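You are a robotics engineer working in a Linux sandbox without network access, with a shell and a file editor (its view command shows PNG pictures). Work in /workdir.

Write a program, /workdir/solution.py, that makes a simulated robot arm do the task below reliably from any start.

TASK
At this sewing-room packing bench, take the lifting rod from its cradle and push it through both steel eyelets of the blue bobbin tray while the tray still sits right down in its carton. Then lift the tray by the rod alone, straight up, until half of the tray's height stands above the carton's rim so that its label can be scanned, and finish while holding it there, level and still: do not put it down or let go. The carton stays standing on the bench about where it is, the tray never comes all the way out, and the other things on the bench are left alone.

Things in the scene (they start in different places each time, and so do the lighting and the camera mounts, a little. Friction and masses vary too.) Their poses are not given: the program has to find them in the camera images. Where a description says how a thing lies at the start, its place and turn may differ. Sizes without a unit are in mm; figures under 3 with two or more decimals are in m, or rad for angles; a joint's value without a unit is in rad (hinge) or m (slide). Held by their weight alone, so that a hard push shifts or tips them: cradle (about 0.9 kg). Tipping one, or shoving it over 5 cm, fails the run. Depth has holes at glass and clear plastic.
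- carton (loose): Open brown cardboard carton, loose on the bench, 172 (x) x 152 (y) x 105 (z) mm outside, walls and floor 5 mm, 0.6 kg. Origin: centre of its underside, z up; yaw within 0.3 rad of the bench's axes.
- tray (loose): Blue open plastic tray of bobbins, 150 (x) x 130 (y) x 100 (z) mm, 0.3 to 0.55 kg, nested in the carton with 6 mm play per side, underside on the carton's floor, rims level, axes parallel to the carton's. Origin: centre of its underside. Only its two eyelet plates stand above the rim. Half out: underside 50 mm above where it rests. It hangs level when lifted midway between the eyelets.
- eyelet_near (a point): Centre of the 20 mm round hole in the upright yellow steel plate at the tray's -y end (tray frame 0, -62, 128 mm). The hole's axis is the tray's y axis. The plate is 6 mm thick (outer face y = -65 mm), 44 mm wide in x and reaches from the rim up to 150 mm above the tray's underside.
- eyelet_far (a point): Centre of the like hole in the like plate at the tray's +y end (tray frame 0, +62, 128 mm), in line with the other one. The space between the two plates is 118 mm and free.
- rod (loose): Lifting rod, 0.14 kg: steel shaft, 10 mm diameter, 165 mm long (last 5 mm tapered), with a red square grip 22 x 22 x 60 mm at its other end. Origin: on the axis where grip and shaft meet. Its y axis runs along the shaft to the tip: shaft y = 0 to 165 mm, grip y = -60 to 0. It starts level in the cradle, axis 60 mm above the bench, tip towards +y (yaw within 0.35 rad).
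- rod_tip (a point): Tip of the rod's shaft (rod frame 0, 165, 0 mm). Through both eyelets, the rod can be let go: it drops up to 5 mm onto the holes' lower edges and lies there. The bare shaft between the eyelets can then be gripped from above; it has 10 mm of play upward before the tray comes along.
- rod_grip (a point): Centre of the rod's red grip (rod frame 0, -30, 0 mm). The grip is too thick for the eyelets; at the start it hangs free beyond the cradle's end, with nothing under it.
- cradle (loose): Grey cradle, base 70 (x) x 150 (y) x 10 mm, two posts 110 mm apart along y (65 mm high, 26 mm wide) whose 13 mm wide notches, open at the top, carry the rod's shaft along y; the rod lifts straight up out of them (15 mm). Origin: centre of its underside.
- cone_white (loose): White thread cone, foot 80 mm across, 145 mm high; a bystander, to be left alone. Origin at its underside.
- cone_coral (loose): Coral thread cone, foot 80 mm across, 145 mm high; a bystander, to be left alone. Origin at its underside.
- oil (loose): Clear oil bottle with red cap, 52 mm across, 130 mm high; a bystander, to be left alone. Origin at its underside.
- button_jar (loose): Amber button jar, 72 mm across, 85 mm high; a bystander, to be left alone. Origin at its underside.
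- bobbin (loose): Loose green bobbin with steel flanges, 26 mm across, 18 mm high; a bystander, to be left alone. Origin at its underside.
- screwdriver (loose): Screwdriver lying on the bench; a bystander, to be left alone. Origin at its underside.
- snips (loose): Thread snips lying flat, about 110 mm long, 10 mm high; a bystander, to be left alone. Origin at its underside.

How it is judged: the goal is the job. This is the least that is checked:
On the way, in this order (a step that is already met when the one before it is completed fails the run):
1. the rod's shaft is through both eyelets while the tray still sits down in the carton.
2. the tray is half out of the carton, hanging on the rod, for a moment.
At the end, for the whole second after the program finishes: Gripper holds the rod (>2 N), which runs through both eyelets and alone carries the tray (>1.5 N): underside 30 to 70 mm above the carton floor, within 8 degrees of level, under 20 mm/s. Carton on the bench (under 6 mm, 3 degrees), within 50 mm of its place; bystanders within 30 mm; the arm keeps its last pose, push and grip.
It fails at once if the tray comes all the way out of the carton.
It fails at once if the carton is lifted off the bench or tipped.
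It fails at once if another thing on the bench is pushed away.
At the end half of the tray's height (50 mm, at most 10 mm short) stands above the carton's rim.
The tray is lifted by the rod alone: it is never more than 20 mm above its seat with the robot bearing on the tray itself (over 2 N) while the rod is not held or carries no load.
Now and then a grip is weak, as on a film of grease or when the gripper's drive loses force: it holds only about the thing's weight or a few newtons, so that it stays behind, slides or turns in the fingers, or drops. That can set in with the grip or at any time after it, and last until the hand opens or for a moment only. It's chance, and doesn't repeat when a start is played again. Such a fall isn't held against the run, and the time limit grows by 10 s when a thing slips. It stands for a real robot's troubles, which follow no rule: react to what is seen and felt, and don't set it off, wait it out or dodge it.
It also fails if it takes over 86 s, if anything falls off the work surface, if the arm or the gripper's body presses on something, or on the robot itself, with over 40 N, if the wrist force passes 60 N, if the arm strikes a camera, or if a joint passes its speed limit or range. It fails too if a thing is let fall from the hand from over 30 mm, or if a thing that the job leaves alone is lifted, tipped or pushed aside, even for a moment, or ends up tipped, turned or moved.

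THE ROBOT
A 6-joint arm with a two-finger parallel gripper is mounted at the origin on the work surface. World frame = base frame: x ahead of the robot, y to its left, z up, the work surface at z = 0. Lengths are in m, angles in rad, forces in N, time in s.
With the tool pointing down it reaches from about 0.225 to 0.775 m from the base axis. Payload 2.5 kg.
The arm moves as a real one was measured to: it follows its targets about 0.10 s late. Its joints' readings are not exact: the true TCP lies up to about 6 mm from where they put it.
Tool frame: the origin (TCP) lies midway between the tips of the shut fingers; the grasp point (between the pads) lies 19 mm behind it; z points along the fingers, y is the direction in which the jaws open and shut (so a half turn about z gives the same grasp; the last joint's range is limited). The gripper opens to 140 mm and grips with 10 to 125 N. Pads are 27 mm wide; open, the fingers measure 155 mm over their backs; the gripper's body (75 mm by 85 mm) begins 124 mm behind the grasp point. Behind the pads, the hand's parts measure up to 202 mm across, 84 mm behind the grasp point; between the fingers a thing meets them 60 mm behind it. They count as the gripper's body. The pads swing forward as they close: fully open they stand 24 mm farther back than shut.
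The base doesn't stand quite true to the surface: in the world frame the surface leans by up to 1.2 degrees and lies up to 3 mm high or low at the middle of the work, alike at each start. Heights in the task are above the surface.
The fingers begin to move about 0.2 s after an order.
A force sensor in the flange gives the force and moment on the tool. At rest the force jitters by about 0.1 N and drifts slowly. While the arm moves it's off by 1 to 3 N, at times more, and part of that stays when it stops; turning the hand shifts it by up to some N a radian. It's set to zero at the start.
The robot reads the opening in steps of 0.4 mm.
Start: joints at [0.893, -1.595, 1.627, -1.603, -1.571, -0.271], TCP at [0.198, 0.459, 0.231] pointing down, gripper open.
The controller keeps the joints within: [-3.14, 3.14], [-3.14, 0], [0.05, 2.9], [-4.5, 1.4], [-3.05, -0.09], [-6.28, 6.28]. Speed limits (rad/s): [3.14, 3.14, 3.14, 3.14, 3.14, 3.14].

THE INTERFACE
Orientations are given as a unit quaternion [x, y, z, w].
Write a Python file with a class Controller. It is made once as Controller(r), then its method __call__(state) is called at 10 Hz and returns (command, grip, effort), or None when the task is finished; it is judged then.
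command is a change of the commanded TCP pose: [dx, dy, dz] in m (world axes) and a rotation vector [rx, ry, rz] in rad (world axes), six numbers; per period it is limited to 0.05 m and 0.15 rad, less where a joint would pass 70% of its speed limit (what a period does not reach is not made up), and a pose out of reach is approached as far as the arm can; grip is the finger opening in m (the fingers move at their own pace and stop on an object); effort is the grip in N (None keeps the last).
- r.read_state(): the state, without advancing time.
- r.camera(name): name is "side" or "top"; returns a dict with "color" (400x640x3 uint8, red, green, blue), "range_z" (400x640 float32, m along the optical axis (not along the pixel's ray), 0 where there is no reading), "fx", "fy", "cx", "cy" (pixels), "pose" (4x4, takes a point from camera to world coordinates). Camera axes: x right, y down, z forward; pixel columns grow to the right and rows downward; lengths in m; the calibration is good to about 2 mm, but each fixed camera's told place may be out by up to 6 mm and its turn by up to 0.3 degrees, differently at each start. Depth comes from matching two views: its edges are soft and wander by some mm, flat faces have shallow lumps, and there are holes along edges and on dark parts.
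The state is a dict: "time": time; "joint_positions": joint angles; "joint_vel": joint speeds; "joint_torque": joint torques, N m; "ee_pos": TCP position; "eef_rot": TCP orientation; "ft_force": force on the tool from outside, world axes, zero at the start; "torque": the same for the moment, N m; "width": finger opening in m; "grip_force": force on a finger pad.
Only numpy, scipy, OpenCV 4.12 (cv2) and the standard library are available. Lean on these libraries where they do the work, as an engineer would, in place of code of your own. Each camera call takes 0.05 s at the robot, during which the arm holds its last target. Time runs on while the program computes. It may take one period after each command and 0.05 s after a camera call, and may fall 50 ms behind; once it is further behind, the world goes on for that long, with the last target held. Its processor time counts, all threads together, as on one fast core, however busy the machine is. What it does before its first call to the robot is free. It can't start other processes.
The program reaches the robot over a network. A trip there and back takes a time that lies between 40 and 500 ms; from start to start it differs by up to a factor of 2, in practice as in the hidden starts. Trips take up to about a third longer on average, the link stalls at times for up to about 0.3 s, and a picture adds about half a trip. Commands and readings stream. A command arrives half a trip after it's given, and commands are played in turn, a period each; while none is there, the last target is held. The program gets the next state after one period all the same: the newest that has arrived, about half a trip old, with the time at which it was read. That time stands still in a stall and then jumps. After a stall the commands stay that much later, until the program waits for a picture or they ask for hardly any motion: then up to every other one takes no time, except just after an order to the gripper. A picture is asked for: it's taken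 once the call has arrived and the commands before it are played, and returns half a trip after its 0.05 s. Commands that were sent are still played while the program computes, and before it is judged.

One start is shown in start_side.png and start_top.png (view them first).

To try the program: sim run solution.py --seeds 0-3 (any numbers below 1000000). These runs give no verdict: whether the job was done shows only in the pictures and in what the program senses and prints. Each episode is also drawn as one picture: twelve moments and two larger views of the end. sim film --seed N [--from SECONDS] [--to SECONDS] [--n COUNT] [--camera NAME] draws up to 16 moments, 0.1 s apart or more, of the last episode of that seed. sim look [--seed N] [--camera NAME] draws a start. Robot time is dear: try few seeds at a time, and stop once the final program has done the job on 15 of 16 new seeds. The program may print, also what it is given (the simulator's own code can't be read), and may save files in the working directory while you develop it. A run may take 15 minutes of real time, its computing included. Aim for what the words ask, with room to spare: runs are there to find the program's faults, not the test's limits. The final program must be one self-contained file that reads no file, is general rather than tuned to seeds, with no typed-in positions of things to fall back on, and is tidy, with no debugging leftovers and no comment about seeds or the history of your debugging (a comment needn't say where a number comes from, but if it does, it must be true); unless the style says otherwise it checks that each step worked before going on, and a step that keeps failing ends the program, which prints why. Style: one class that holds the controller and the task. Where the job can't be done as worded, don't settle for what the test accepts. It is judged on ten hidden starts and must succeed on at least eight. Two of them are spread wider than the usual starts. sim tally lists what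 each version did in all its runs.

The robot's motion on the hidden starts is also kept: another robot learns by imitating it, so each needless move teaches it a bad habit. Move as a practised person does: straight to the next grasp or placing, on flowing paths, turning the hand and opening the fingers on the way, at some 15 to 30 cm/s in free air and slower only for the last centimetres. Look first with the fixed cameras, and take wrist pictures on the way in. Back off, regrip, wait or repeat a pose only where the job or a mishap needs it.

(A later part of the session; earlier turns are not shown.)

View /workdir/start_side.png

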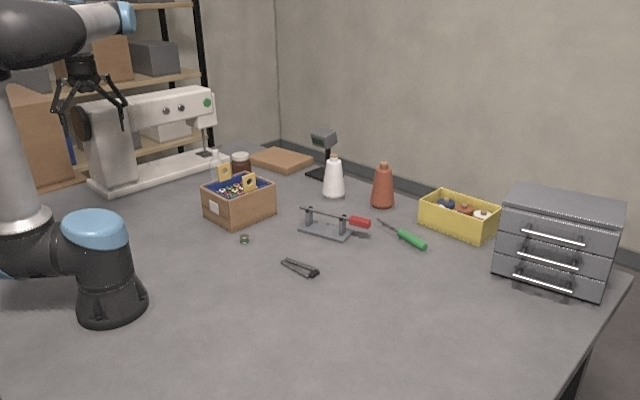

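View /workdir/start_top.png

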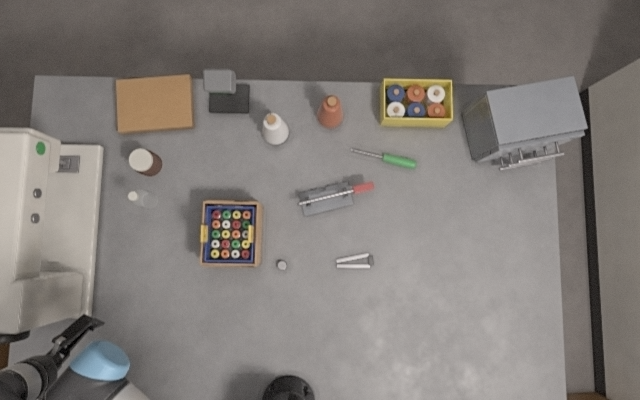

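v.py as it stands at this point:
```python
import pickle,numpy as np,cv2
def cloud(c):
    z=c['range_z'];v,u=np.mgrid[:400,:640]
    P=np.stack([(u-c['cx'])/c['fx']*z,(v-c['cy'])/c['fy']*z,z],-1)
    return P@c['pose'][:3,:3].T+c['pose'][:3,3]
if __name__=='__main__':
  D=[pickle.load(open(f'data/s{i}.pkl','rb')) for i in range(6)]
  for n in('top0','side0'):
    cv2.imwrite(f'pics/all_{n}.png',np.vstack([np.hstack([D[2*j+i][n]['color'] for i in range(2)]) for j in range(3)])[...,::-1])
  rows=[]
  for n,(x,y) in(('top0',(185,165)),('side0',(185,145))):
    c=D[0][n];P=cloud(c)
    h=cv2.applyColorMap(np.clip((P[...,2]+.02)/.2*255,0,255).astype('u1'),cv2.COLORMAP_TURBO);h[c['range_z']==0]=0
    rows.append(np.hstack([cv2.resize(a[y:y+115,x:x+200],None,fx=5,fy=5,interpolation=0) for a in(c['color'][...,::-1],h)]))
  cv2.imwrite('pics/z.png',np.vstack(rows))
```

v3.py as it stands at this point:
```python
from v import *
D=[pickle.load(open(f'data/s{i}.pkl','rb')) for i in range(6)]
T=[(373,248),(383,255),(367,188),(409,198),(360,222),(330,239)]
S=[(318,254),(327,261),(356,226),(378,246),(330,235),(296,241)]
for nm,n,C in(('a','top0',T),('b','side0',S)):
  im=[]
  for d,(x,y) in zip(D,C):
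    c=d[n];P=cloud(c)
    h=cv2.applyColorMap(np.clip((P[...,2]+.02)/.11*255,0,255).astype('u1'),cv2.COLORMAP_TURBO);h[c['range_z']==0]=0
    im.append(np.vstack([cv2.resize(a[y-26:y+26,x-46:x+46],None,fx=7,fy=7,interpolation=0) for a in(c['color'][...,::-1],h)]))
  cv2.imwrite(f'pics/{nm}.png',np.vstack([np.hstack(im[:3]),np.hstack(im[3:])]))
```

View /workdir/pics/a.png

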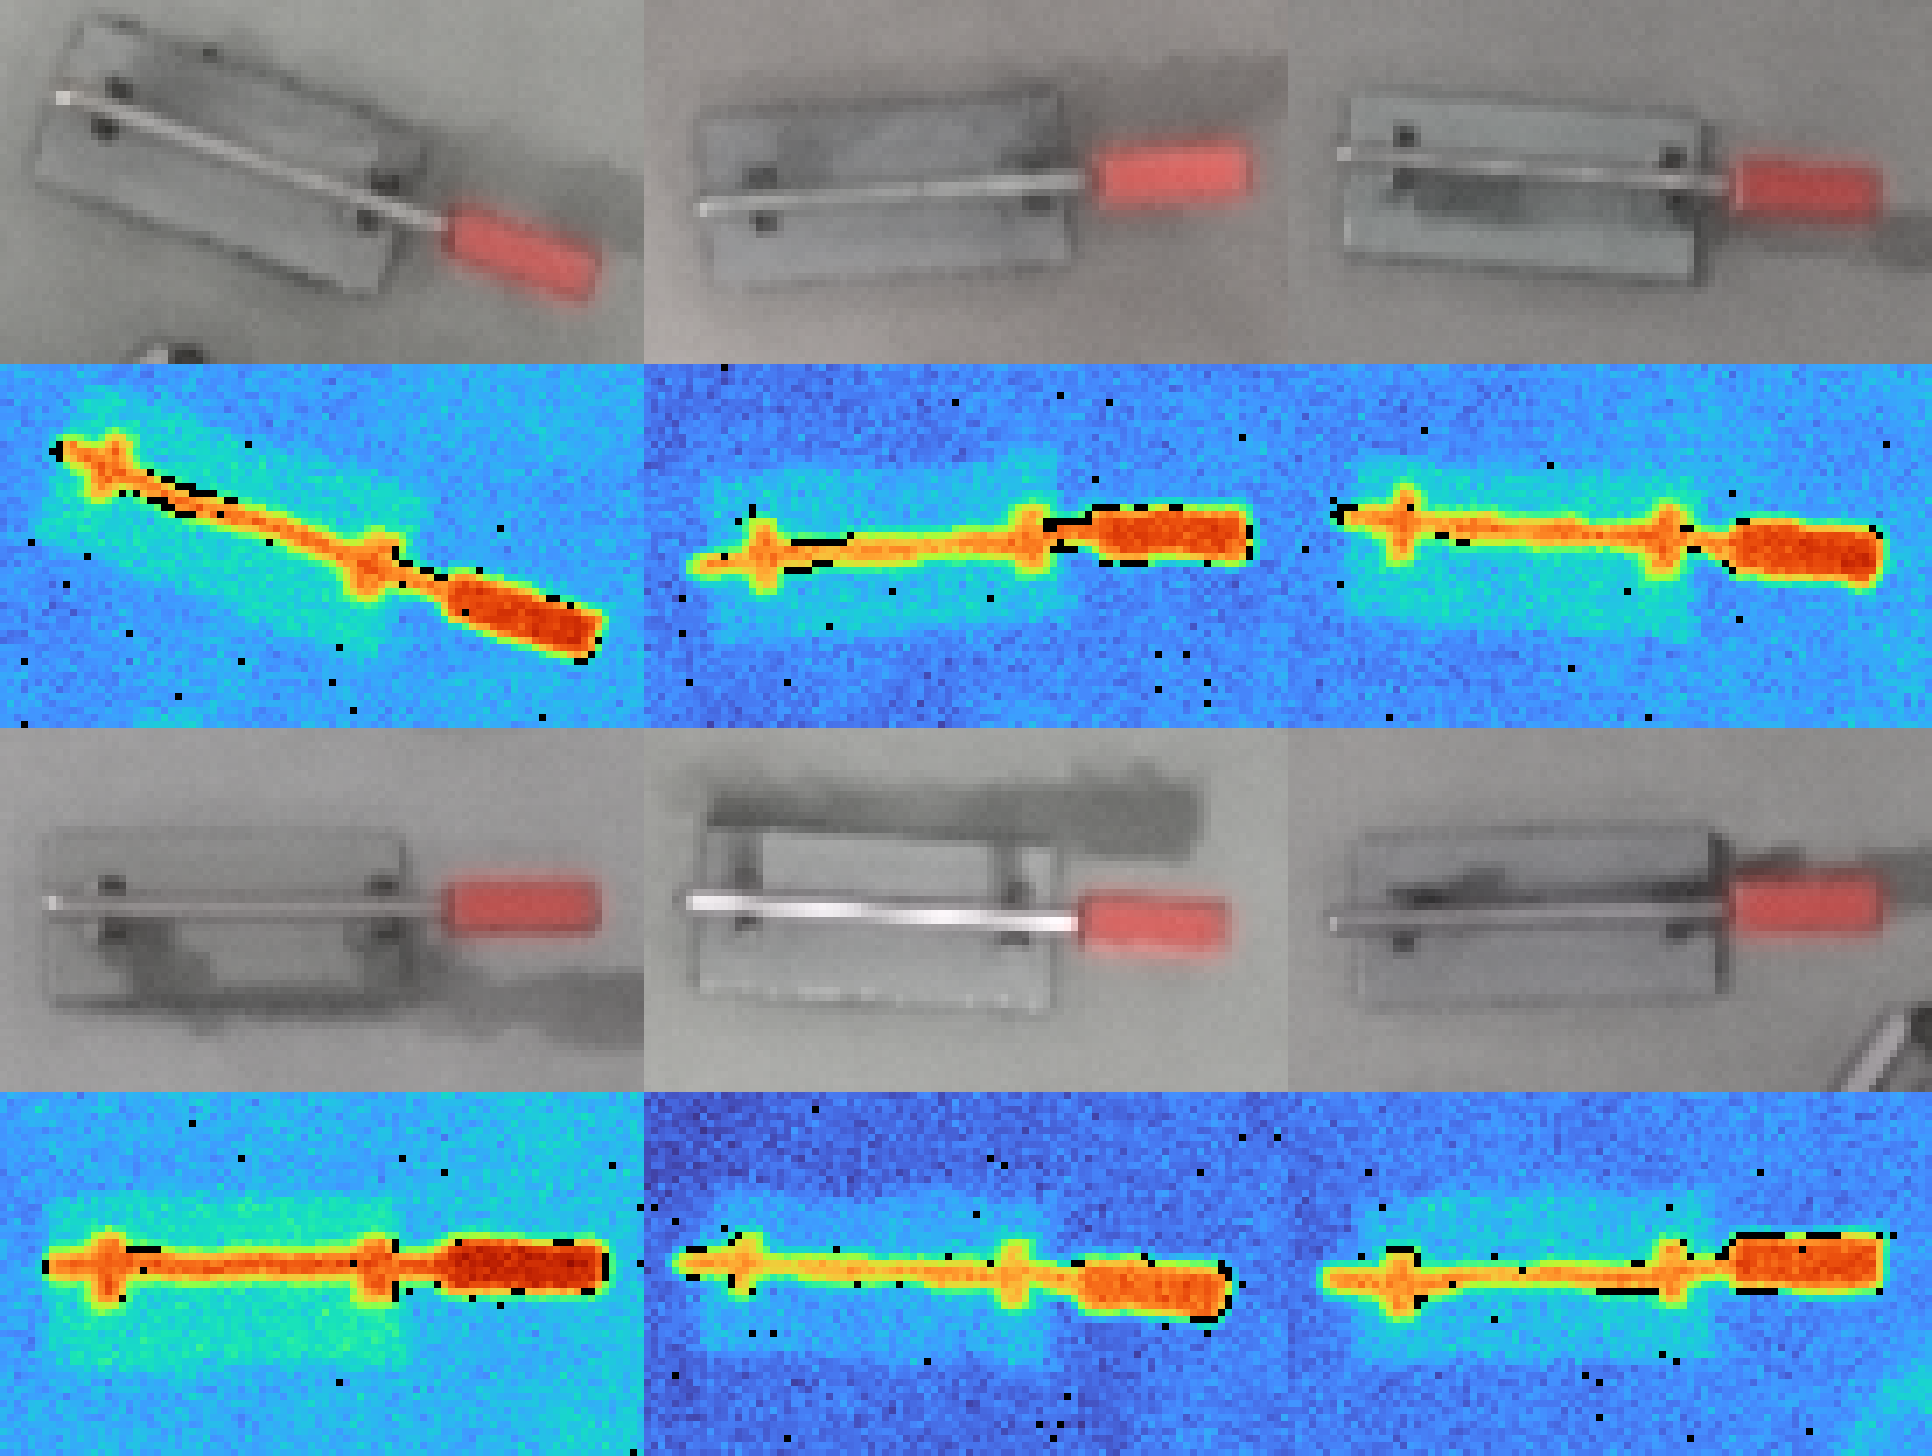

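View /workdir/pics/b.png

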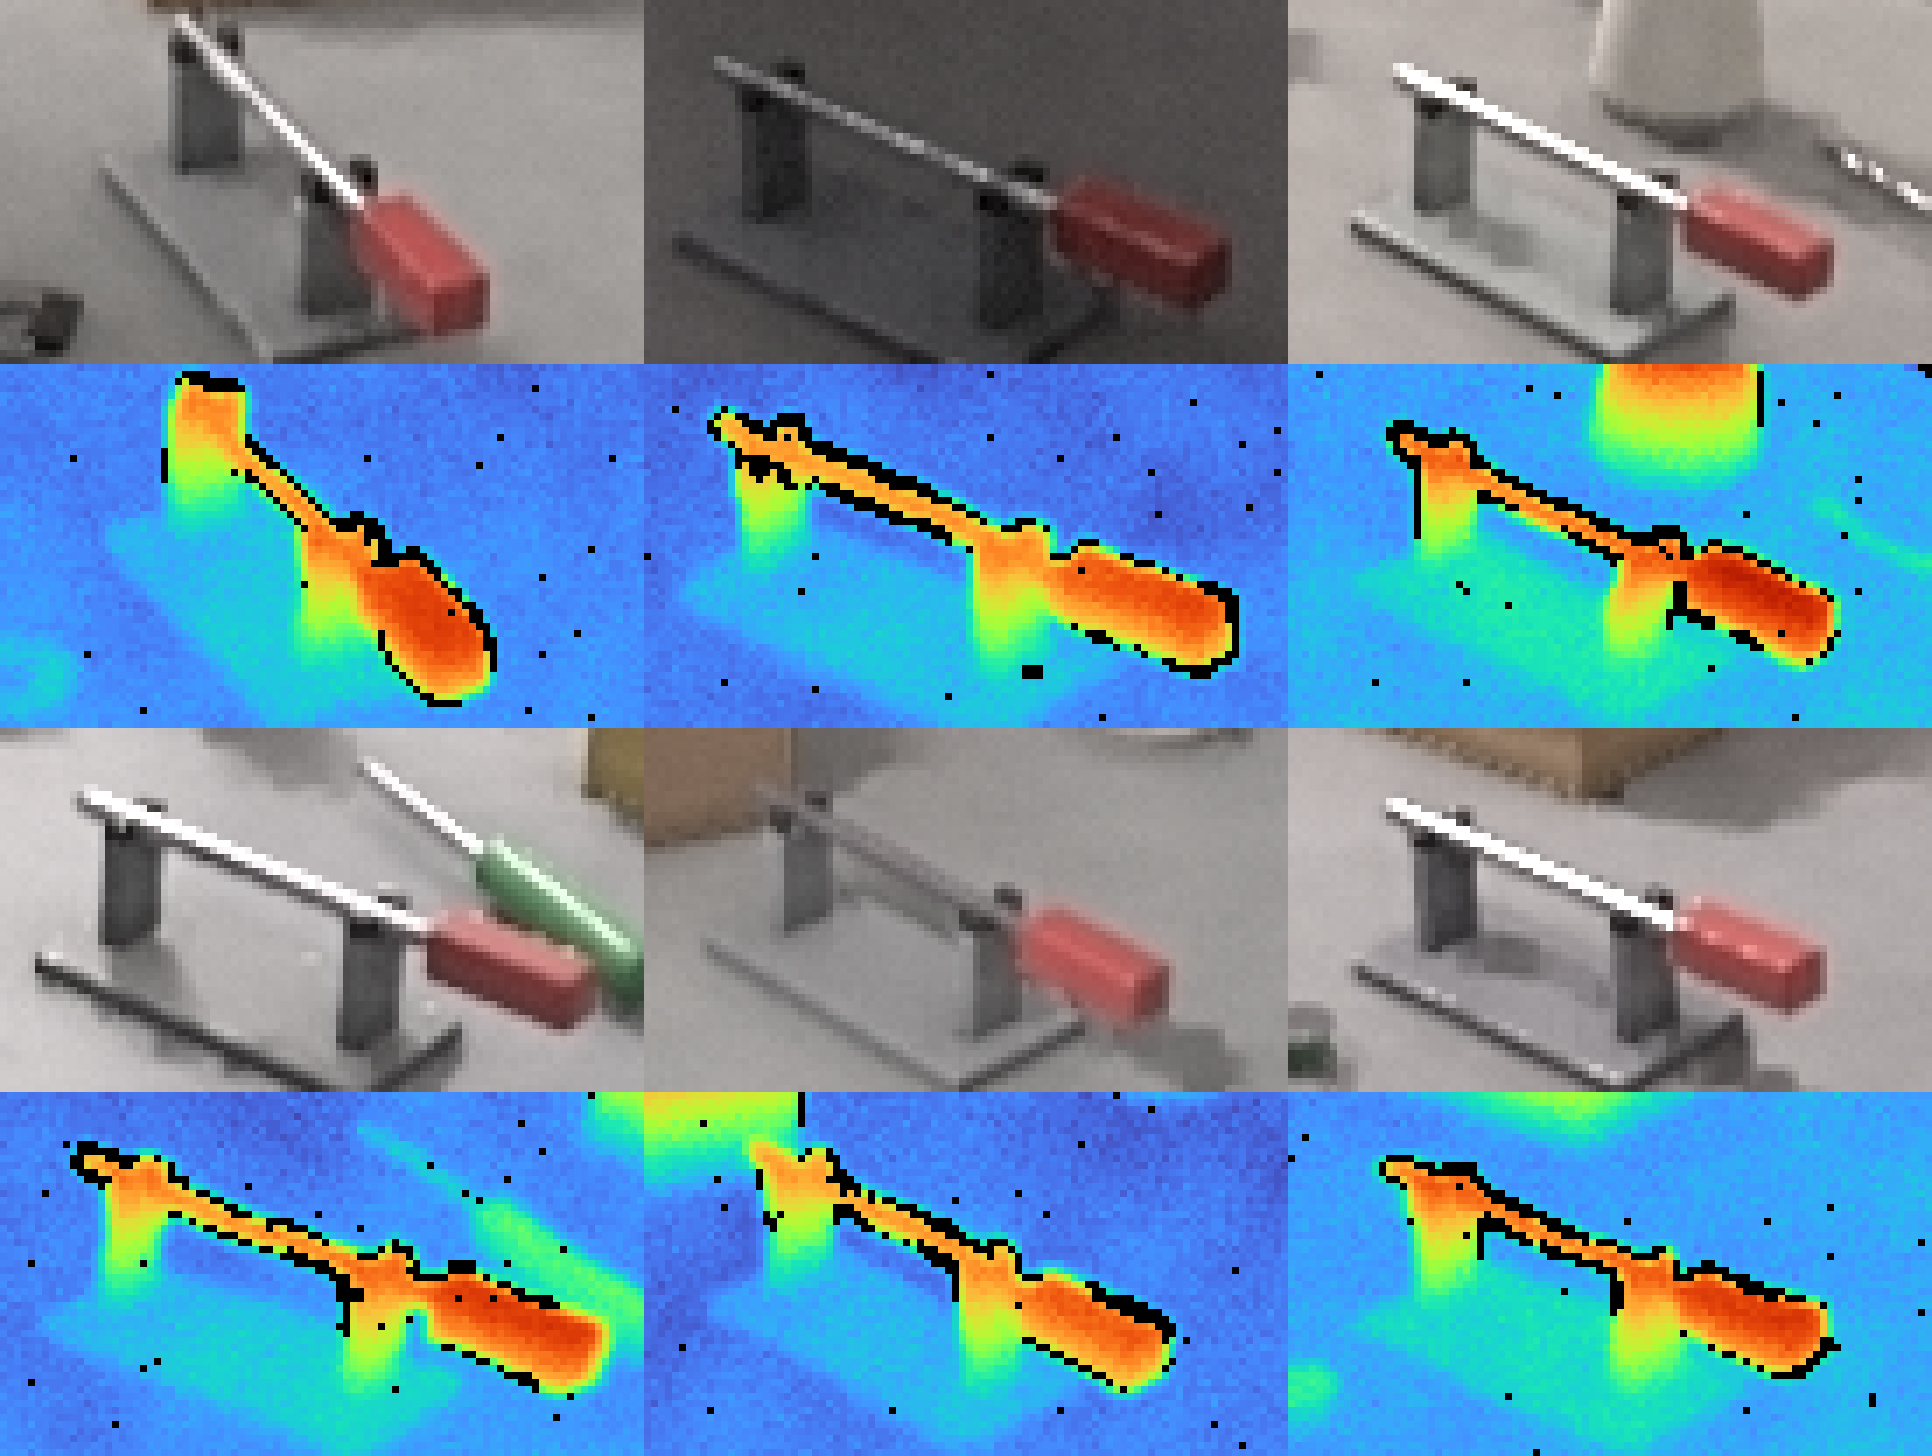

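```bash
cd /workdir; cat > p.py <<'E'
import pickle,numpy as np,cv2,time
from scipy import ndimage,optimize
from scipy.spatial.transform import Rotation as Rot
from v import cloud
np.set_printoptions(precision=4,suppress=True,linewidth=160)
def plane(c):
    P=cloud(c)[::2,::2].reshape(-1,3);P=P[(P[:,0]>.2)&(P[:,0]<.8)&(abs(P[:,1])<.5)&(abs(P[:,2])<.03)]
    A=np.c_[P[:,0]-.5,P[:,1],np.ones(len(P))];k=np.ones(len(P),bool)
    for t in(.01,.006,.005,.005):
        w=np.linalg.lstsq(A[k],P[k,2],rcond=None)[0];e=P[:,2]-A@w;k=abs(e)<t
    return w
def proj(c,P):
    q=(P-c['pose'][:3,3])@c['pose'][:3,:3]
    return np.stack([q[...,1]/q[...,2]*c['fy']+c['cy'],q[...,0]/q[...,2]*c['fx']+c['cx']])
def place(p,L):
    c,s=np.cos(p[2]),np.sin(p[2]);return L@np.array([[c,s,0],[-s,c,0],[0,0,1]])+[p[0],p[1],0]
def outline(cy,hx,hy,z):
    P=[];N=[]
    for s in(-1,1):
        for x in np.arange(-hx+.001,hx,.002):P.append((x,cy+s*hy,z));N.append((0,s,0))
        for y in np.arange(-hy+.001,hy,.002):P.append((s*hx,cy+y,z));N.append((s,0,0))
    return np.array(P),np.array(N,float)
ims=[];res=[]
for i in range(6):
    d=pickle.load(open(f'data/s{i}.pkl','rb'))
    for n in('top0','top1','side0'):
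        c=d[n];w=plane(c);nn=np.array([-w[0],-w[1],1]);R=Rot.align_vectors([[0,0,1]],[nn])[0].as_matrix()
        T=np.eye(4);T[:3,:3]=R;T[:3,3]=[.5,0,0]-R@[.5,0,w[2]];c['pose']=T@c['pose']
        P=cloud(c)
        if i<2: res.append(cv2.applyColorMap(np.clip(cv2.blur(np.clip(P[...,2],-.01,.01),(5,5))/.005*127+127,0,255).astype('u1'),cv2.COLORMAP_TURBO))
        if n=='side0':continue
        im=c['color'].astype('f4');r,g,b=im.transpose(2,0,1)
        m=(b>1.25*r+4)&(b>1.2*g+4)&(P[...,2]>.07)&(P[...,2]<.125)
        lab,k=ndimage.label(cv2.dilate(m.astype('u1'),np.ones((21,21))));j=np.argmax(np.bincount(lab[m]))
        (x,y),(a,bb),ang=cv2.minAreaRect(P[m&(lab==j)][:,:2].astype('f4'));yaw=(np.radians(ang)+np.pi/4)%(np.pi/2)-np.pi/4
        p0=np.array([x,y,yaw]);Y=cv2.cvtColor(im,cv2.COLOR_RGB2GRAY)
        def S(I,p,L):return ndimage.map_coordinates(I,proj(c,place(p,L)),order=1)
        def E(I,p,o):return (S(I,p,o[0]-.0015*o[1])-S(I,p,o[0]+.0015*o[1]))
        def opt(f,p0):return optimize.minimize(lambda p:-f(p),p0,method='Nelder-Mead',options=dict(initial_simplex=p0+np.vstack([np.zeros(len(p0)),np.diag([.002,.002,.02,.0005,.0005][:len(p0)])]),xatol=5e-5,fatol=1e9)).x
        def cut(o):k=abs(o[0][:,0])>.035;return o[0][k],o[1][k]
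        ro,ri=cut(outline(0,.075,.065,.105)),cut(outline(0,.071,.061,.105));p1,p2=outline(-.062,.022,.003,.155),outline(.062,.022,.003,.155)
        co,ci=outline(0,.086,.076,.105),outline(0,.081,.071,.105)
        frim=lambda p:E(b,p,ro).sum()-E(b,p,ri).sum();fpl=lambda p:E(Y,p,p1).sum()+E(Y,p,p2).sum()
        rim=opt(frim,p0);pl=opt(fpl,rim);both=opt(lambda p:frim(p)+fpl(p),p0);car=opt(lambda p:E(r,p,co).sum()-E(r,p,ci).sum(),both)
        Lg=ndimage.gaussian_laplace(Y,1.1);G=np.array([(u,v) for u in range(-2,3) for v in(-1.5,-.5,.5,1.5)])
        bob=opt(lambda p:S(Lg,p,np.c_[G*p[3:],np.full(20,.092)]).sum(),np.r_[both,.0265,.0265])
        print(i,n,bob,'size %.3f %.3f'%(a,bb),*[(nm,((q-bob[:3])*1000).round(1).tolist()) for nm,q in(('p0',p0),('rim',rim),('pl',pl),('both',both),('car',car))], 'zb',np.median(S(P[...,2],bob,np.c_[G*bob[3:]+.004,np.full(20,.092)])).round(4))
cv2.imwrite('pics/a.png',np.vstack([np.hstack(res[:3]),np.hstack(res[3:])]))
E
python3 p.py
```

View /workdir/pics/a.png

```text
0 top0 [ 0.6702  0.0025 -0.5628  0.0269  0.0276] size 0.129 0.147 ('p0', [4.3, 1.4, -4.2]) ('rim', [0.6, 0.7, -6.3]) ('pl', [1.1, 0.5, 1.1]) ('both', [0.7, 0.7, -6.3]) ('car', [-0.5, -0.0, -10.4]) zb 0.0847
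0 top1 [ 0.6702  0.0024 -0.5629  0.0269  0.0278] size 0.128 0.147 ('p0', [4.6, 1.2, -5.5]) ('rim', [0.7, 0.8, -6.1]) ('pl', [1.1, 0.6, 1.0]) ('both', [0.7, 0.9, -5.9]) ('car', [-0.5, 0.1, -10.6]) zb 0.0843
1 top0 [0.4961 0.2676 0.2565 0.0261 0.0269] size 0.148 0.130 ('p0', [-8.7, -5.4, -2.9]) ('rim', [-12.3, -0.7, -9.0]) ('pl', [-8.9, 1.9, 6.9]) ('both', [-12.4, -0.3, -4.7]) ('car', [-11.6, -0.2, -5.4]) zb 0.0694
1 top1 [0.4961 0.2681 0.26   0.0261 0.0265] size 0.147 0.130 ('p0', [-8.6, -5.5, -2.7]) ('rim', [-12.4, -1.3, -10.0]) ('pl', [-8.8, 1.4, 0.5]) ('both', [-12.4, -0.9, -7.1]) ('car', [-11.7, -0.8, -8.9]) zb 0.0706
2 top0 [0.6832 0.2087 0.6693 0.0267 0.0269] size 0.102 0.193 ('p0', [2.9, 12.5, -12.6]) ('rim', [2.8, 6.9, 15.7]) ('pl', [-3.3, 7.0, 56.7]) ('both', [2.2, 7.7, 16.6]) ('car', [-7.4, 9.9, 164.4]) zb 0.0783
2 top1 [ 0.6505  0.1911 -0.2412  0.027   0.0279] size 0.131 0.150 ('p0', [4.6, 2.7, 40.8]) ('rim', [1.1, 1.7, 0.4]) ('pl', [1.3, 1.5, 1.0]) ('both', [1.1, 1.6, 0.5]) ('car', [0.6, 1.2, 15.2]) zb 0.0851
3 top0 [0.4908 0.2011 0.0919 0.0276 0.0278] size 0.149 0.128 ('p0', [-3.9, -7.3, 11.9]) ('rim', [-5.6, -2.2, 2.6]) ('pl', [-17.6, 1.0, -55.1]) ('both', [-5.6, -1.7, 1.7]) ('car', [-5.1, -2.0, -1.4]) zb 0.0723
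3 top1 [0.4851 0.1869 0.0922 0.0269 0.0279] size 0.148 0.131 ('p0', [3.2, 6.6, 20.1]) ('rim', [1.1, 1.5, -4.4]) ('pl', [1.3, 1.2, -6.0]) ('both', [1.2, 1.4, -4.0]) ('car', [1.6, 2.0, 5.1]) zb 0.0841
4 top0 [ 0.5391  0.0999 -0.3883  0.0273  0.0286] size 0.134 0.151 ('p0', [2.3, 3.2, -0.7]) ('rim', [0.1, 1.0, -3.9]) ('pl', [0.6, 1.0, 0.5]) ('both', [0.1, 1.0, -2.9]) ('car', [0.1, 1.1, 7.9]) zb 0.0835
4 top1 [ 0.5391  0.0996 -0.3947  0.0273  0.0282] size 0.133 0.150 ('p0', [3.0, 3.9, 10.0]) ('rim', [0.1, 1.3, 2.4]) ('pl', [1.2, 1.2, 0.9]) ('both', [0.1, 1.4, 3.1]) ('car', [0.1, 1.4, 14.4]) zb 0.0844
5 top0 [0.6708 0.1414 0.0509 0.0272 0.0277] size 0.151 0.131 ('p0', [-1.0, -7.3, -13.3]) ('rim', [-3.8, -2.3, 1.0]) ('pl', [-25.3, -4.5, 327.7]) ('both', [-3.8, -2.3, 1.2]) ('car', [-2.6, -1.2, 1.3]) zb 0.0706
5 top1 [0.671  0.1414 0.05   0.0274 0.0277] size 0.151 0.130 ('p0', [-1.0, -7.8, -8.9]) ('rim', [-3.9, -2.2, 1.1]) ('pl', [-25.7, -4.3, 331.8]) ('both', [-4.0, -2.2, 1.5]) ('car', [-2.7, -1.3, 2.9]) zb 0.072
```

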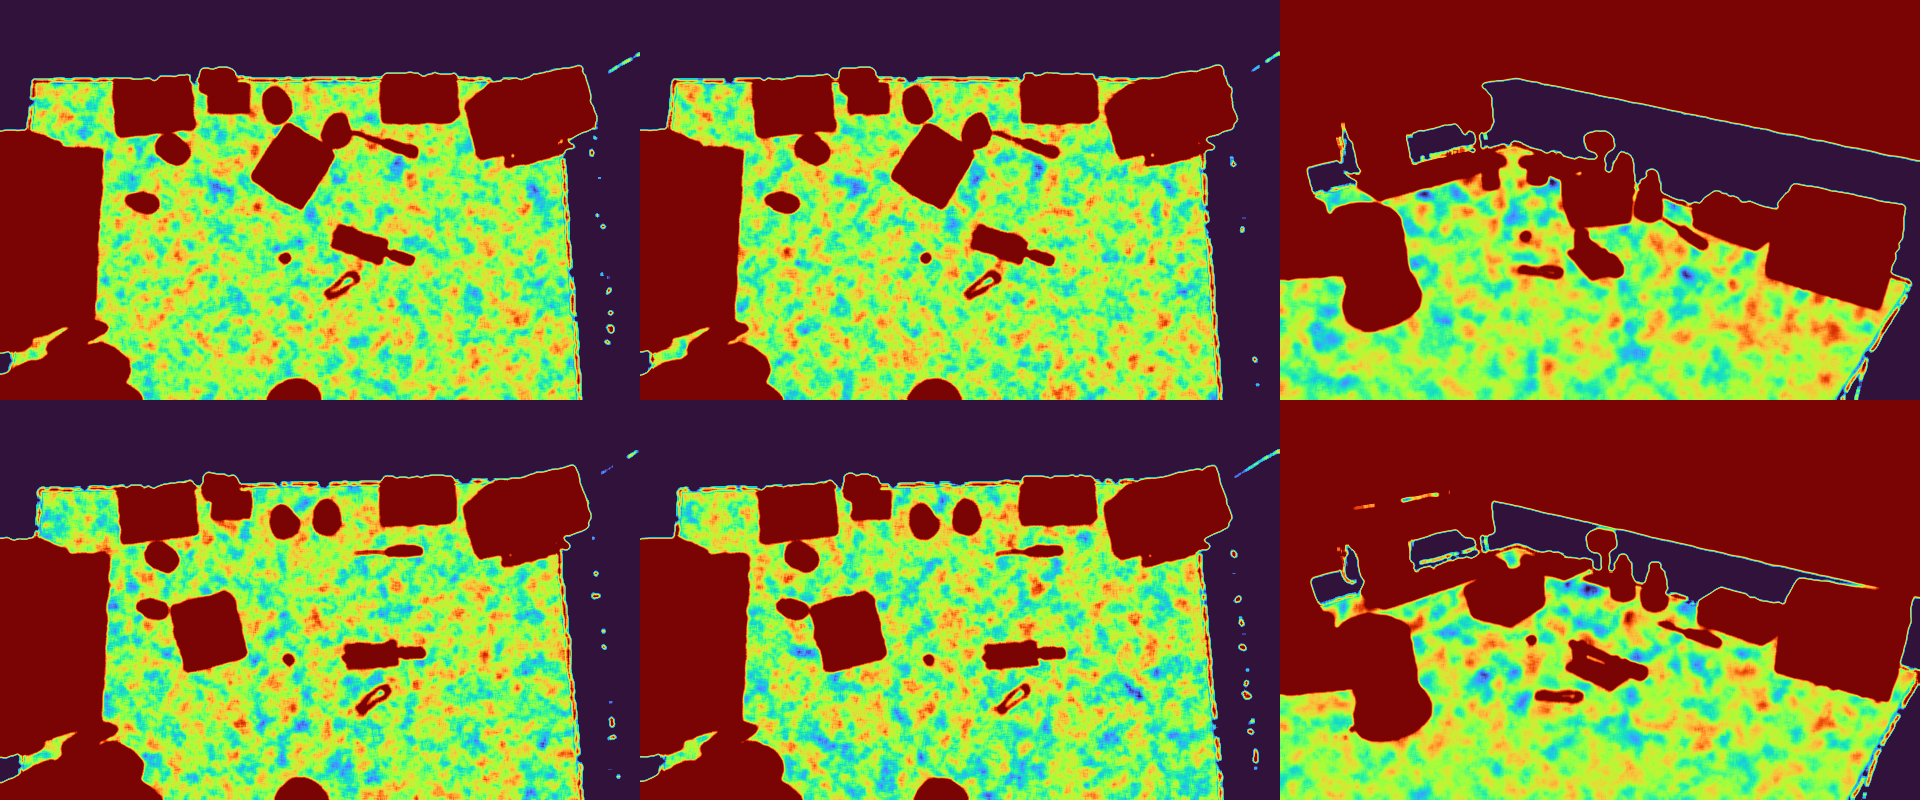

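```bash
cd /workdir; cat > solution.py <<'E'
"""Thread the lifting rod through the tray's eyelets and hold the tray half out of its carton.

Everything is worked out in the bench frame: the world frame, leant so that the bench is z = 0.
The cameras' and the arm's errors are larger than the play in the eyelets, so the rod is measured
again in the hand, just before the near eyelet, by the camera that measured the tray.
"""
from types import SimpleNamespace

import cv2
import numpy as np
from scipy import ndimage
from scipy.spatial.transform import Rotation

PERIOD = 0.1
UP = np.array([0.0, 0.0, 1.0])
WORK_MIDDLE = np.array([0.5, 0.0, 0.0])  # middle of the arm's reach

# Tray in its carton; heights above the bench.
RIM_Z, HOLE_Z, PLATE_TOP_Z = 0.105, 0.133, 0.155
PLATE_Y, PLATE_HALF = 0.062, 0.003
HOLE_PLAY = 0.005
TRAY_RISE = 0.053

# Rod; lengths from the centre of its grip.
GRIP_HALF_LENGTH, GRIP_WIDTH = 0.030, 0.022
TIP, SHAFT_WIDTH = 0.195, 0.010
CRADLE_Z = 0.060

# Hand and motion.
PAD_DEPTH = 0.019
OPEN_WIDTH, EFFORT = 0.055, 80.0
FAST, NEAR, CREEP, ACCELERATION, TURN_RATE = 0.28, 0.10, 0.04, 0.6, 1.0
STANDOFF = 0.020   # tip to the near plate, before threading
GRIP_GAP = 0.012   # grip to the near plate, after threading
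ATTEMPTS = 4


class Controller:
    def __init__(self, r):
        self.r = r
        self.state = r.read_state()
        self.grip = self.state["width"]
        self.steps = self.task()

    def __call__(self, state):
        self.state = state
        try:
            return next(self.steps), self.grip, EFFORT
        except StopIteration:
            return None
        except RuntimeError as reason:
            print(f"Giving up: {reason}")
            return None

    # ------------------------------------------------------------------ task

    def task(self):
        top, side = self.survey()
        self.tray = self.find_tray(top)
        rods = [self.find_rod(v) for v in (top, side)]
        print(self.tray, rods)
        centre = (rods[0].centre + rods[1].centre) / 2
        centre[2] = CRADLE_Z
        axis = self.unit(rods[0].axis * [1, 1, 0])
        self.grip = OPEN_WIDTH
        yield from self.move([(self.at_height(centre, 0.215), FAST), (centre + 0.03 * UP, FAST), (centre, NEAR)], self.hand_along(axis), turn=(0, .8), blend=.1)
        yield from self.close()
        t = self.tray
        ready = t.centre + HOLE_Z * UP - (PLATE_Y + PLATE_HALF + STANDOFF + TIP) * t.axis
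        yield from self.move([(centre + 0.02 * UP, NEAR), (self.at_height(centre, HOLE_Z), FAST), (ready, FAST)], self.hand_along(t.axis), turn=(.2, 1))
        yield from self.hold(2)
        top, side = self.look("top"), self.look("side")
        a, b = [self.fit_rod(v, ready, t.axis) for v in (top, side)]
        lat = np.cross(t.axis, UP)
        for q in a, b:
            print('rod', [(1000 * np.array([lat, t.axis, UP]) @ (q.centre + k * q.axis - ready - k * t.axis)).round(1) for k in (0, .1, TIP)])
        off = ((a.centre + .12 * a.axis - ready) @ lat) * lat
        start = ready - off
        near, far = STANDOFF, STANDOFF + 2 * PLATE_Y
        end = STANDOFF + TIP - GRIP_HALF_LENGTH - GRIP_GAP
        yield from self.move([(start + d * t.axis, v) for d, v in ((.008, CREEP), (near + .015, CREEP), (far - .008, .15), (far + .015, CREEP), (end, NEAR))])
        yield from self.release()
        mid = start + (PLATE_Y + PLATE_HALF + STANDOFF + TIP) * t.axis - HOLE_PLAY * UP
        yield from self.move([(self.at_height(self.pos, .195), FAST), (self.at_height(mid, .195), FAST), (mid + .02 * UP, FAST), (mid, NEAR)], blend=.03)
        yield from self.close()
        yield from self.move([(mid + (2 * HOLE_PLAY + TRAY_RISE) * UP, .07)])
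        yield from self.hold(5)
        top, side = self.look("top"), self.look("side")
        yield from self.hold(3)

    # ------------------------------------------------------------------ motion

    def move(self, legs, hand=None, turn=(0.0, 1.0), blend=0.04, stop=None):
        """Lead the grasp point through (point, speed) legs on one rounded path.

        The hand turns to `hand` over the share `turn` of the way. Returns False if `stop` fired.
        """
        corners = np.array([self.pos] + [point for point, _ in legs])
        sides = np.diff(corners, axis=0)
        lengths = np.linalg.norm(sides, axis=1) + 1e-9
        cuts = np.r_[0, np.minimum(blend, 0.5 * np.minimum(lengths[:-1], lengths[1:])), 0]
        share = np.linspace(0, 1, 31)[1:, None]
        points, limits = [corners[:1]], [[0.0]]
        for i, (_, speed) in enumerate(legs):
            begin, end = points[-1][-1], corners[i + 1] - sides[i] * cuts[i + 1] / lengths[i]
            points.append(begin + share * (end - begin))
            limits.append([speed] * 30)
            if i + 1 < len(legs):
                out = corners[i + 1] + sides[i + 1] * cuts[i + 1] / lengths[i + 1]
                points.append((1 - share) ** 2 * end + 2 * share * (1 - share) * corners[i + 1]
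                              + share ** 2 * out)
                limits.append([speed] * 15 + [legs[i + 1][1]] * 15)
        points, speed = np.vstack(points), np.concatenate(limits)
        steps = np.linalg.norm(np.diff(points, axis=0), axis=1) + 1e-9
        way = np.r_[0, np.cumsum(steps)]

        first = self.hand
        rotation = np.zeros(3) if hand is None else (hand * first.inv()).as_rotvec()
        turned = 0.5 - 0.5 * np.cos(np.pi * np.interp(way / way[-1], turn, (0, 1)))
        turn_per_metre = np.linalg.norm(rotation) * np.diff(turned) / steps
        speed[1:] = np.minimum(speed[1:], TURN_RATE / (turn_per_metre + 1e-9))
        speed[-1] = 0.0
        speed = np.sqrt(np.min(speed ** 2 + 2 * ACCELERATION * abs(way - way[:, None]), axis=1))
        times = np.r_[0, np.cumsum(2 * steps / (speed[1:] + speed[:-1]))]

        for t in np.linspace(0, times[-1], int(times[-1] / PERIOD) + 2)[1:]:
            if stop and stop():
                return False
            pos = np.array([np.interp(t, times, column) for column in points.T])
            now = Rotation.from_rotvec(np.interp(t, times, turned) * rotation) * first
            change = [pos - self.pos + PAD_DEPTH * (now.apply(UP) - self.hand.apply(UP)),
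                      (now * self.hand.inv()).as_rotvec()]
            self.pos, self.hand = pos, now
            yield self.lean.apply(change).ravel()
        return True

    @staticmethod
    def hold(periods):
        for _ in range(periods):
            yield np.zeros(6)

    def wait_for(self, condition, seconds):
        deadline = self.state["time"] + seconds
        while not condition() and self.state["time"] < deadline:
            yield np.zeros(6)

    def close(self):
        self.grip = 0.0
        yield from self.wait_for(lambda: self.state["grip_force"] > 0.5 * EFFORT, 1.6)

    def release(self):
        self.grip = OPEN_WIDTH
        yield from self.wait_for(lambda: self.state["width"] > GRIP_WIDTH + 0.004, 1.6)

    def hand_along(self, axis):
        """The hand's orientation for gripping, from above, a rod that lies along `axis`."""
        jaws = self.unit(np.cross(axis, UP))
        return Rotation.from_matrix(np.column_stack([axis, jaws, np.cross(axis, jaws)]))

    @staticmethod
    def at_height(point, z):
        return np.array([point[0], point[1], z])

    @staticmethod
    def unit(vector):
        return vector / np.linalg.norm(vector)

    # ------------------------------------------------------------------ cameras

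    def survey(self):
        """Take the first pictures, set up the bench frame and level both cameras on the bench."""
        shots = {name: self.r.camera(name) for name in ("top", "side")}
        planes = {name: self.fit_bench(self.view(shot, shot["pose"])) for name, shot in shots.items()}
        normal, self.origin = np.mean(list(planes.values()), axis=0)
        self.lean = Rotation.align_vectors([normal], [UP])[0]
        to_bench = self.lean.inv()
        self.mounts = {}
        for name, (own_normal, point) in planes.items():
            pose = shots[name]["pose"].copy()
            height = (pose[:3, 3] - point) @ own_normal
            level = to_bench * Rotation.align_vectors([normal], [own_normal])[0]
            pose[:3, :3] = level.as_matrix() @ pose[:3, :3]
            pose[:3, 3] = self.at_height(to_bench.apply(pose[:3, 3] - self.origin), height)
            self.mounts[name] = pose
        self.hand = to_bench * Rotation.from_quat(self.state["eef_rot"])
        self.pos = to_bench.apply(self.state["ee_pos"] - self.origin) - PAD_DEPTH * self.hand.apply(UP)
        return [self.view(shot, self.mounts[name]) for name, shot in shots.items()]

    def look(self, name):
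        return self.view(self.r.camera(name), self.mounts[name])

    @staticmethod
    def view(shot, pose):
        """A picture with the 3D point of each pixel (NaN where there is no depth)."""
        depth = np.where(shot["range_z"] > 0, shot["range_z"], np.nan)
        rows, columns = np.indices(depth.shape, sparse=True)
        local = np.dstack([(columns - shot["cx"]) / shot["fx"] * depth,
                           (rows - shot["cy"]) / shot["fy"] * depth, depth])
        return SimpleNamespace(shot=shot, eye=pose[:3, 3], axes=pose[:3, :3],
                               color=shot["color"].astype(np.float32),
                               points=cv2.transform(local, pose[:3]))

    @staticmethod
    def sample(view, image, points):
        """The image's values where the view sees the points."""
        x, y, z = np.moveaxis((points - view.eye) @ view.axes, -1, 0)
        shot = view.shot
        pixels = [y / z * shot["fy"] + shot["cy"], x / z * shot["fx"] + shot["cx"]]
        return ndimage.map_coordinates(image, pixels, order=1)

    def fit_bench(self, view):
        """The bench's normal, and its point at the robot's base axis."""
        points = view.points[::3, ::3].reshape(-1, 3)
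        points = points[(abs(points - WORK_MIDDLE) < [0.35, 0.5, 0.03]).all(axis=1)]
        design = np.column_stack([points[:, :2], np.ones(len(points))])
        flat = np.ones(len(points), bool)
        for tolerance in (0.010, 0.006, 0.005, 0.005, 0.005):
            plane = np.linalg.lstsq(design[flat], points[flat, 2], rcond=None)[0]
            flat = abs(design @ plane - points[:, 2]) < tolerance
        return self.unit(np.array([-plane[0], -plane[1], 1.0])), plane[2] * UP

    # ------------------------------------------------------------------ finding the tray

    def find_tray(self, top):
        """The tray's centre and eyelet axis: roughly by colour, then by its rim's and plates' edges."""
        red, green, blue = np.moveaxis(top.color, -1, 0)
        mask = (blue > 1.25 * red + 4) & (blue > 1.2 * green + 4) & (abs(top.points[..., 2] - 0.095) < 0.025)
        if mask.sum() < 30:
            raise RuntimeError("the blue tray is not in sight")
        labels, _ = ndimage.label(cv2.dilate(mask.astype(np.uint8), np.ones((21, 21))))
        rim = top.points[mask & (labels == np.bincount(labels[mask]).argmax())]
        middle, _ = cv2.minEnclosingCircle(rim[:, :2].astype(np.float32))

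        def total(image, poses, model):
            cos, sin = np.cos(poses[:, 2:]), np.sin(poses[:, 2:])
            x, y, z = model.T
            points = np.broadcast_arrays(poses[:, :1] + cos * x - sin * y,
                                         poses[:, 1:2] + sin * x + cos * y, z)
            return self.sample(top, image, np.dstack(points)).sum(axis=1)

        def ring(grow, pitch):
            points = self.outline(0.075, 0.065, grow, pitch) + RIM_Z * UP
            return points[abs(points[:, 0]) > 0.035]

        def plates(grow):
            points = self.outline(0.022, PLATE_HALF, grow, 0.003) + PLATE_TOP_Z * UP
            return np.vstack([points - [0, PLATE_Y, 0], points + [0, PLATE_Y, 0]])

        blueness = cv2.GaussianBlur((blue - red) / (blue + red + 10), (0, 0), 0.8)
        grey = cv2.cvtColor(top.color, cv2.COLOR_RGB2GRAY)

        def by_colour(poses):
            return total(blueness, poses, ring(-0.003, 0.016)) - total(blueness, poses, ring(0.009, 0.016))

        def by_edges(poses):
            return (total(blue, poses, ring(-0.0015, 0.004)) - total(blue, poses, ring(0.0015, 0.004))
                    + total(blue, poses, ring(-0.0025, 0.004)) - total(blue, poses, ring(-0.0055, 0.004))
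                    + total(grey, poses, plates(-0.0015)) - total(grey, poses, plates(0.0015)))

        pose = np.array([*middle, 0.0])
        for score, step, counts in ((by_colour, 0.005, (6, 6, 13)), (by_colour, 0.002, (2, 2, 2)),
                                    (by_edges, 0.0013, (3, 3, 3)), (by_edges, 0.0005, (2, 2, 2)),
                                    (by_edges, 0.0002, (2, 2, 2))):
            grid = np.indices(2 * np.array(counts) + 1).reshape(3, -1).T - counts
            poses = pose + grid * step * [1, 1, 12]
            pose = poses[score(poses).argmax()]
        return SimpleNamespace(centre=self.at_height(pose, 0.0),
                               axis=np.array([-np.sin(pose[2]), np.cos(pose[2]), 0.0]))

    @staticmethod
    def outline(half_x, half_y, grow, pitch):
        """Points along a level rectangle's sides, moved outward by `grow`."""
        def spread(half):
            return np.linspace(-half, half, 2 * round(2 * half / pitch) + 1)[1::2]
        return np.array([(x, sign * (half_y + grow), 0) for sign in (-1, 1) for x in spread(half_x)]
                        + [(sign * (half_x + grow), y, 0) for sign in (-1, 1) for y in spread(half_y)])

    # ------------------------------------------------------------------ finding the rod

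    @staticmethod
    def red_mask(view):
        red, green, blue = np.moveaxis(view.color, -1, 0)
        return ((red > 1.35 * green + 5) & (green - blue < 0.2 * (red - green))
                & (abs(view.points - WORK_MIDDLE - 0.15 * UP) < [0.45, 0.7, 0.15]).all(axis=2))

    def find_rod(self, view):
        """The rod, as the red patch with the best shaft coming out of it; None if there is none."""
        mask = self.red_mask(view)
        labels, _ = ndimage.label(mask)
        raised = view.points[view.points[..., 2] > 0.006]
        best, best_cover = None, 0.6
        for label in np.flatnonzero(np.bincount(labels[mask]) > 70):
            patch = view.points[labels == label]
            patch = patch[np.linalg.norm(patch - np.median(patch, axis=0), axis=1) < 0.04]
            if len(patch) < 50:
                continue
            centre = patch.mean(axis=0) + 0.009 * self.unit(patch.mean(axis=0) - view.eye)
            axis, cover = self.trace_shaft(raised - centre)
            if cover > best_cover:
                best, best_cover = (centre, axis), cover
        return best and self.fit_rod(view, *best)

    @staticmethod
    def trace_shaft(offsets):
        """The direction in which a thin line of points leads away, and how complete it is (0 to 1)."""
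        distance = np.linalg.norm(offsets, axis=1)
        keep = (distance > 0.04) & (distance < 0.19)
        offsets, distance = offsets[keep], distance[keep]
        axes = (offsets / distance[:, None])[distance > 0.10]
        if not len(axes):
            return None, 0.0
        axes = axes[np.unique(np.round(axes / 0.04), axis=0, return_index=True)[1]]
        along = np.maximum(axes @ offsets.T, 0)
        aside = distance ** 2 - along ** 2
        bins = np.eye(15)[((distance - 0.04) / 0.01).astype(int)]
        inside = (aside < 0.009 ** 2) @ bins
        around = (aside < 0.020 ** 2) @ bins
        cover = (inside / (around + 1)).mean(axis=1)
        return axes[cover.argmax()], cover.max()

    def fit_rod(self, view, centre, axis):
        """Refine the grip's centre and the rod's axis on the depth points; None if no rod is there."""
        nearby = np.linalg.norm(view.points - centre - 0.08 * axis, axis=2) < 0.14
        nearby &= view.points[..., 2] > 0.005
        points, red = view.points[nearby], self.red_mask(view)[nearby]
        for margin in (0.014, 0.007, 0.005):
            across = self.unit(np.cross(axis, view.eye - centre))
            facing = np.cross(across, axis)
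            along, aside, front = ((points - centre) @ np.column_stack([axis, across, facing])).T
            slices = []
            for s in np.arange(-0.02, TIP - 0.01, 0.01):
                radius = (GRIP_WIDTH if s < GRIP_HALF_LENGTH else SHAFT_WIDTH) / 2
                on = ((abs(along - s) < 0.005) & (abs(aside) < radius + margin)
                      & (abs(front - radius) < 0.010 + margin))
                if on.sum() >= 4 and s > 0.035:
                    slices.append((s, aside[on].mean(), np.percentile(front[on], 70) - 0.8 * radius))
            if len(slices) < 8:
                return None
            slices = np.array(slices)
            slope, shift = np.polyfit(slices[:, 0], slices[:, 1:], 1) @ [across, facing]
            centre, axis = centre + shift, self.unit(axis + slope)
        grip = along[red & (abs(aside) < 0.02) & (abs(front) < 0.025) & (abs(along) < 0.05)]
        if len(grip) > 20:
            centre = centre + np.percentile(grip, (3, 97)).mean() * axis
        return SimpleNamespace(centre=centre, axis=axis)
E
cat > mkdev.sh <<'E'
cat solution.py > dev.py; cat >> dev.py <<'F'

import pickle as _pk, time as _t
np.set_printoptions(precision=4,suppress=True,linewidth=170)
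_Base=Controller
class _R:
    def __init__(s,r): s.r=r; s.pics=[]
    def read_state(s): return s.r.read_state()
    def camera(s,n):
        c=s.r.camera(n); s.pics.append((n,s.r.read_state()['time'],c,getattr(s.c,'pos',None),getattr(s.c,'hand',None))); return c
class Controller(_Base):
    def __init__(s,r):
        s.log=[]; R=_R(r); R.c=s; super().__init__(R)
    def hook(s,o): return o
    def __call__(s,st):
        try: o=s.hook(super().__call__(st))
        except Exception:
            import traceback; print(traceback.format_exc()); o=None
        s.log.append((st,o,s.pos.copy(),s.hand))
        if o is None:
            f='data/r_%d.pkl'%(abs(s.r.pics[0][2]['pose'][0,3])*1e7%1e5); print('LOG',f)
            _pk.dump(dict(log=s.log,pics=s.r.pics),open(f,'wb'))
        return o
F
[ -n "$1" ] && cat $1 >> dev.py; true
E
cat > go.sh <<'E'
sh mkdev.sh $2; sim run dev.py --seeds $1 > out.txt; cat out.txt | grep -v LOG
awk '/^seed/{s=$2;sub(":","",s)} /LOG/{print "mv "$2" data/run"s".pkl"}' out.txt | sh
E
cat > t.py <<'E'
import pickle,time,numpy as np,solution as S
np.set_printoptions(precision=4,suppress=True,linewidth=170)
class R:
    def __init__(s,d,k):s.d=d;s.k=k
    def read_state(s):return s.d['st']
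    def camera(s,n):return s.d[n+s.k]
for i in range(6):
  for k in '01':
    c=S.Controller(R(pickle.load(open(f'data/s{i}.pkl','rb')),k));t=time.time()
    top,side=c.survey();t1=time.time();tr=c.find_tray(top);t2=time.time();a,b=c.find_rod(top),c.find_rod(side)
    print(i,tr.centre[:2],np.arcsin(-tr.axis[0]).round(4),*[x for q in(a,b) for x in((q.centre,q.axis) if q else [None])],np.diff([t,t1,t2,time.time()]).round(2))
E
OMP_NUM_THREADS=1 python3 t.py
```

```text
0 [0.6684 0.0047] -0.57 [ 0.4132 -0.2927  0.0536] [0.3424 0.9394 0.0201] None [0.05 0.04 0.06]
0 [0.6686 0.0041] -0.5676 [ 0.4124 -0.293   0.0564] [0.3539 0.9352 0.0127] [ 0.4091 -0.2948  0.0564] [ 0.3576  0.9339 -0.0018] [0.03 0.03 0.08]
1 [0.4864 0.253 ] 0.2484 [ 0.4202 -0.3167  0.0597] [-0.05    0.9985 -0.0234] [ 0.4227 -0.3233  0.0583] [-0.02    0.9998 -0.002 ] [0.02 0.03 0.19]
1 [0.4858 0.2531] 0.2472 [ 0.4176 -0.3175  0.0566] [-0.0362  0.9993 -0.0007] [ 0.4243 -0.3212  0.055 ] [-0.0467  0.9986  0.0235] [0.02 0.03 0.12]
2 [0.653 0.194] -0.2424 [ 0.6207 -0.2863  0.0549] [0.0491 0.9988 0.0037] None [0.01 0.03 0.06]
2 [0.6532 0.1934] -0.2424 [ 0.6201 -0.2854  0.056 ] [0.0675 0.9977 0.0105] None [0.01 0.03 0.06]
3 [0.4876 0.1878] 0.0876 [ 0.5758 -0.38    0.0578] [-0.0232  0.9997 -0.0092] [ 0.5739 -0.3767  0.0594] [-0.0107  0.9999 -0.0128] [0.01 0.03 0.12]
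3 [0.4872 0.1878] 0.0876 [ 0.5726 -0.38    0.0582] [-0.0061  1.     -0.0037] None [0.02 0.03 0.14]
4 [0.5395 0.1033] -0.39 [ 0.5147 -0.2399  0.0562] [ 0.0391  0.9992 -0.0015] [ 0.5174 -0.2392  0.0581] [ 0.048   0.9988 -0.0074] [0.01 0.03 0.25]
4 [0.5397 0.1035] -0.3924 [ 0.5158 -0.2404  0.0585] [ 0.0373  0.9991 -0.0184] None [0.02 0.03 0.2 ]
5 [0.6692 0.1304] 0.048 [ 0.4595 -0.1714  0.056 ] [-0.0151  0.9998  0.0111] None [0.02 0.03 0.22]
5 [0.6696 0.1302] 0.048 [ 0.4599 -0.1708  0.0553] [-0.0164  0.9997  0.0172] None [0.01 0.03 0.18]
```

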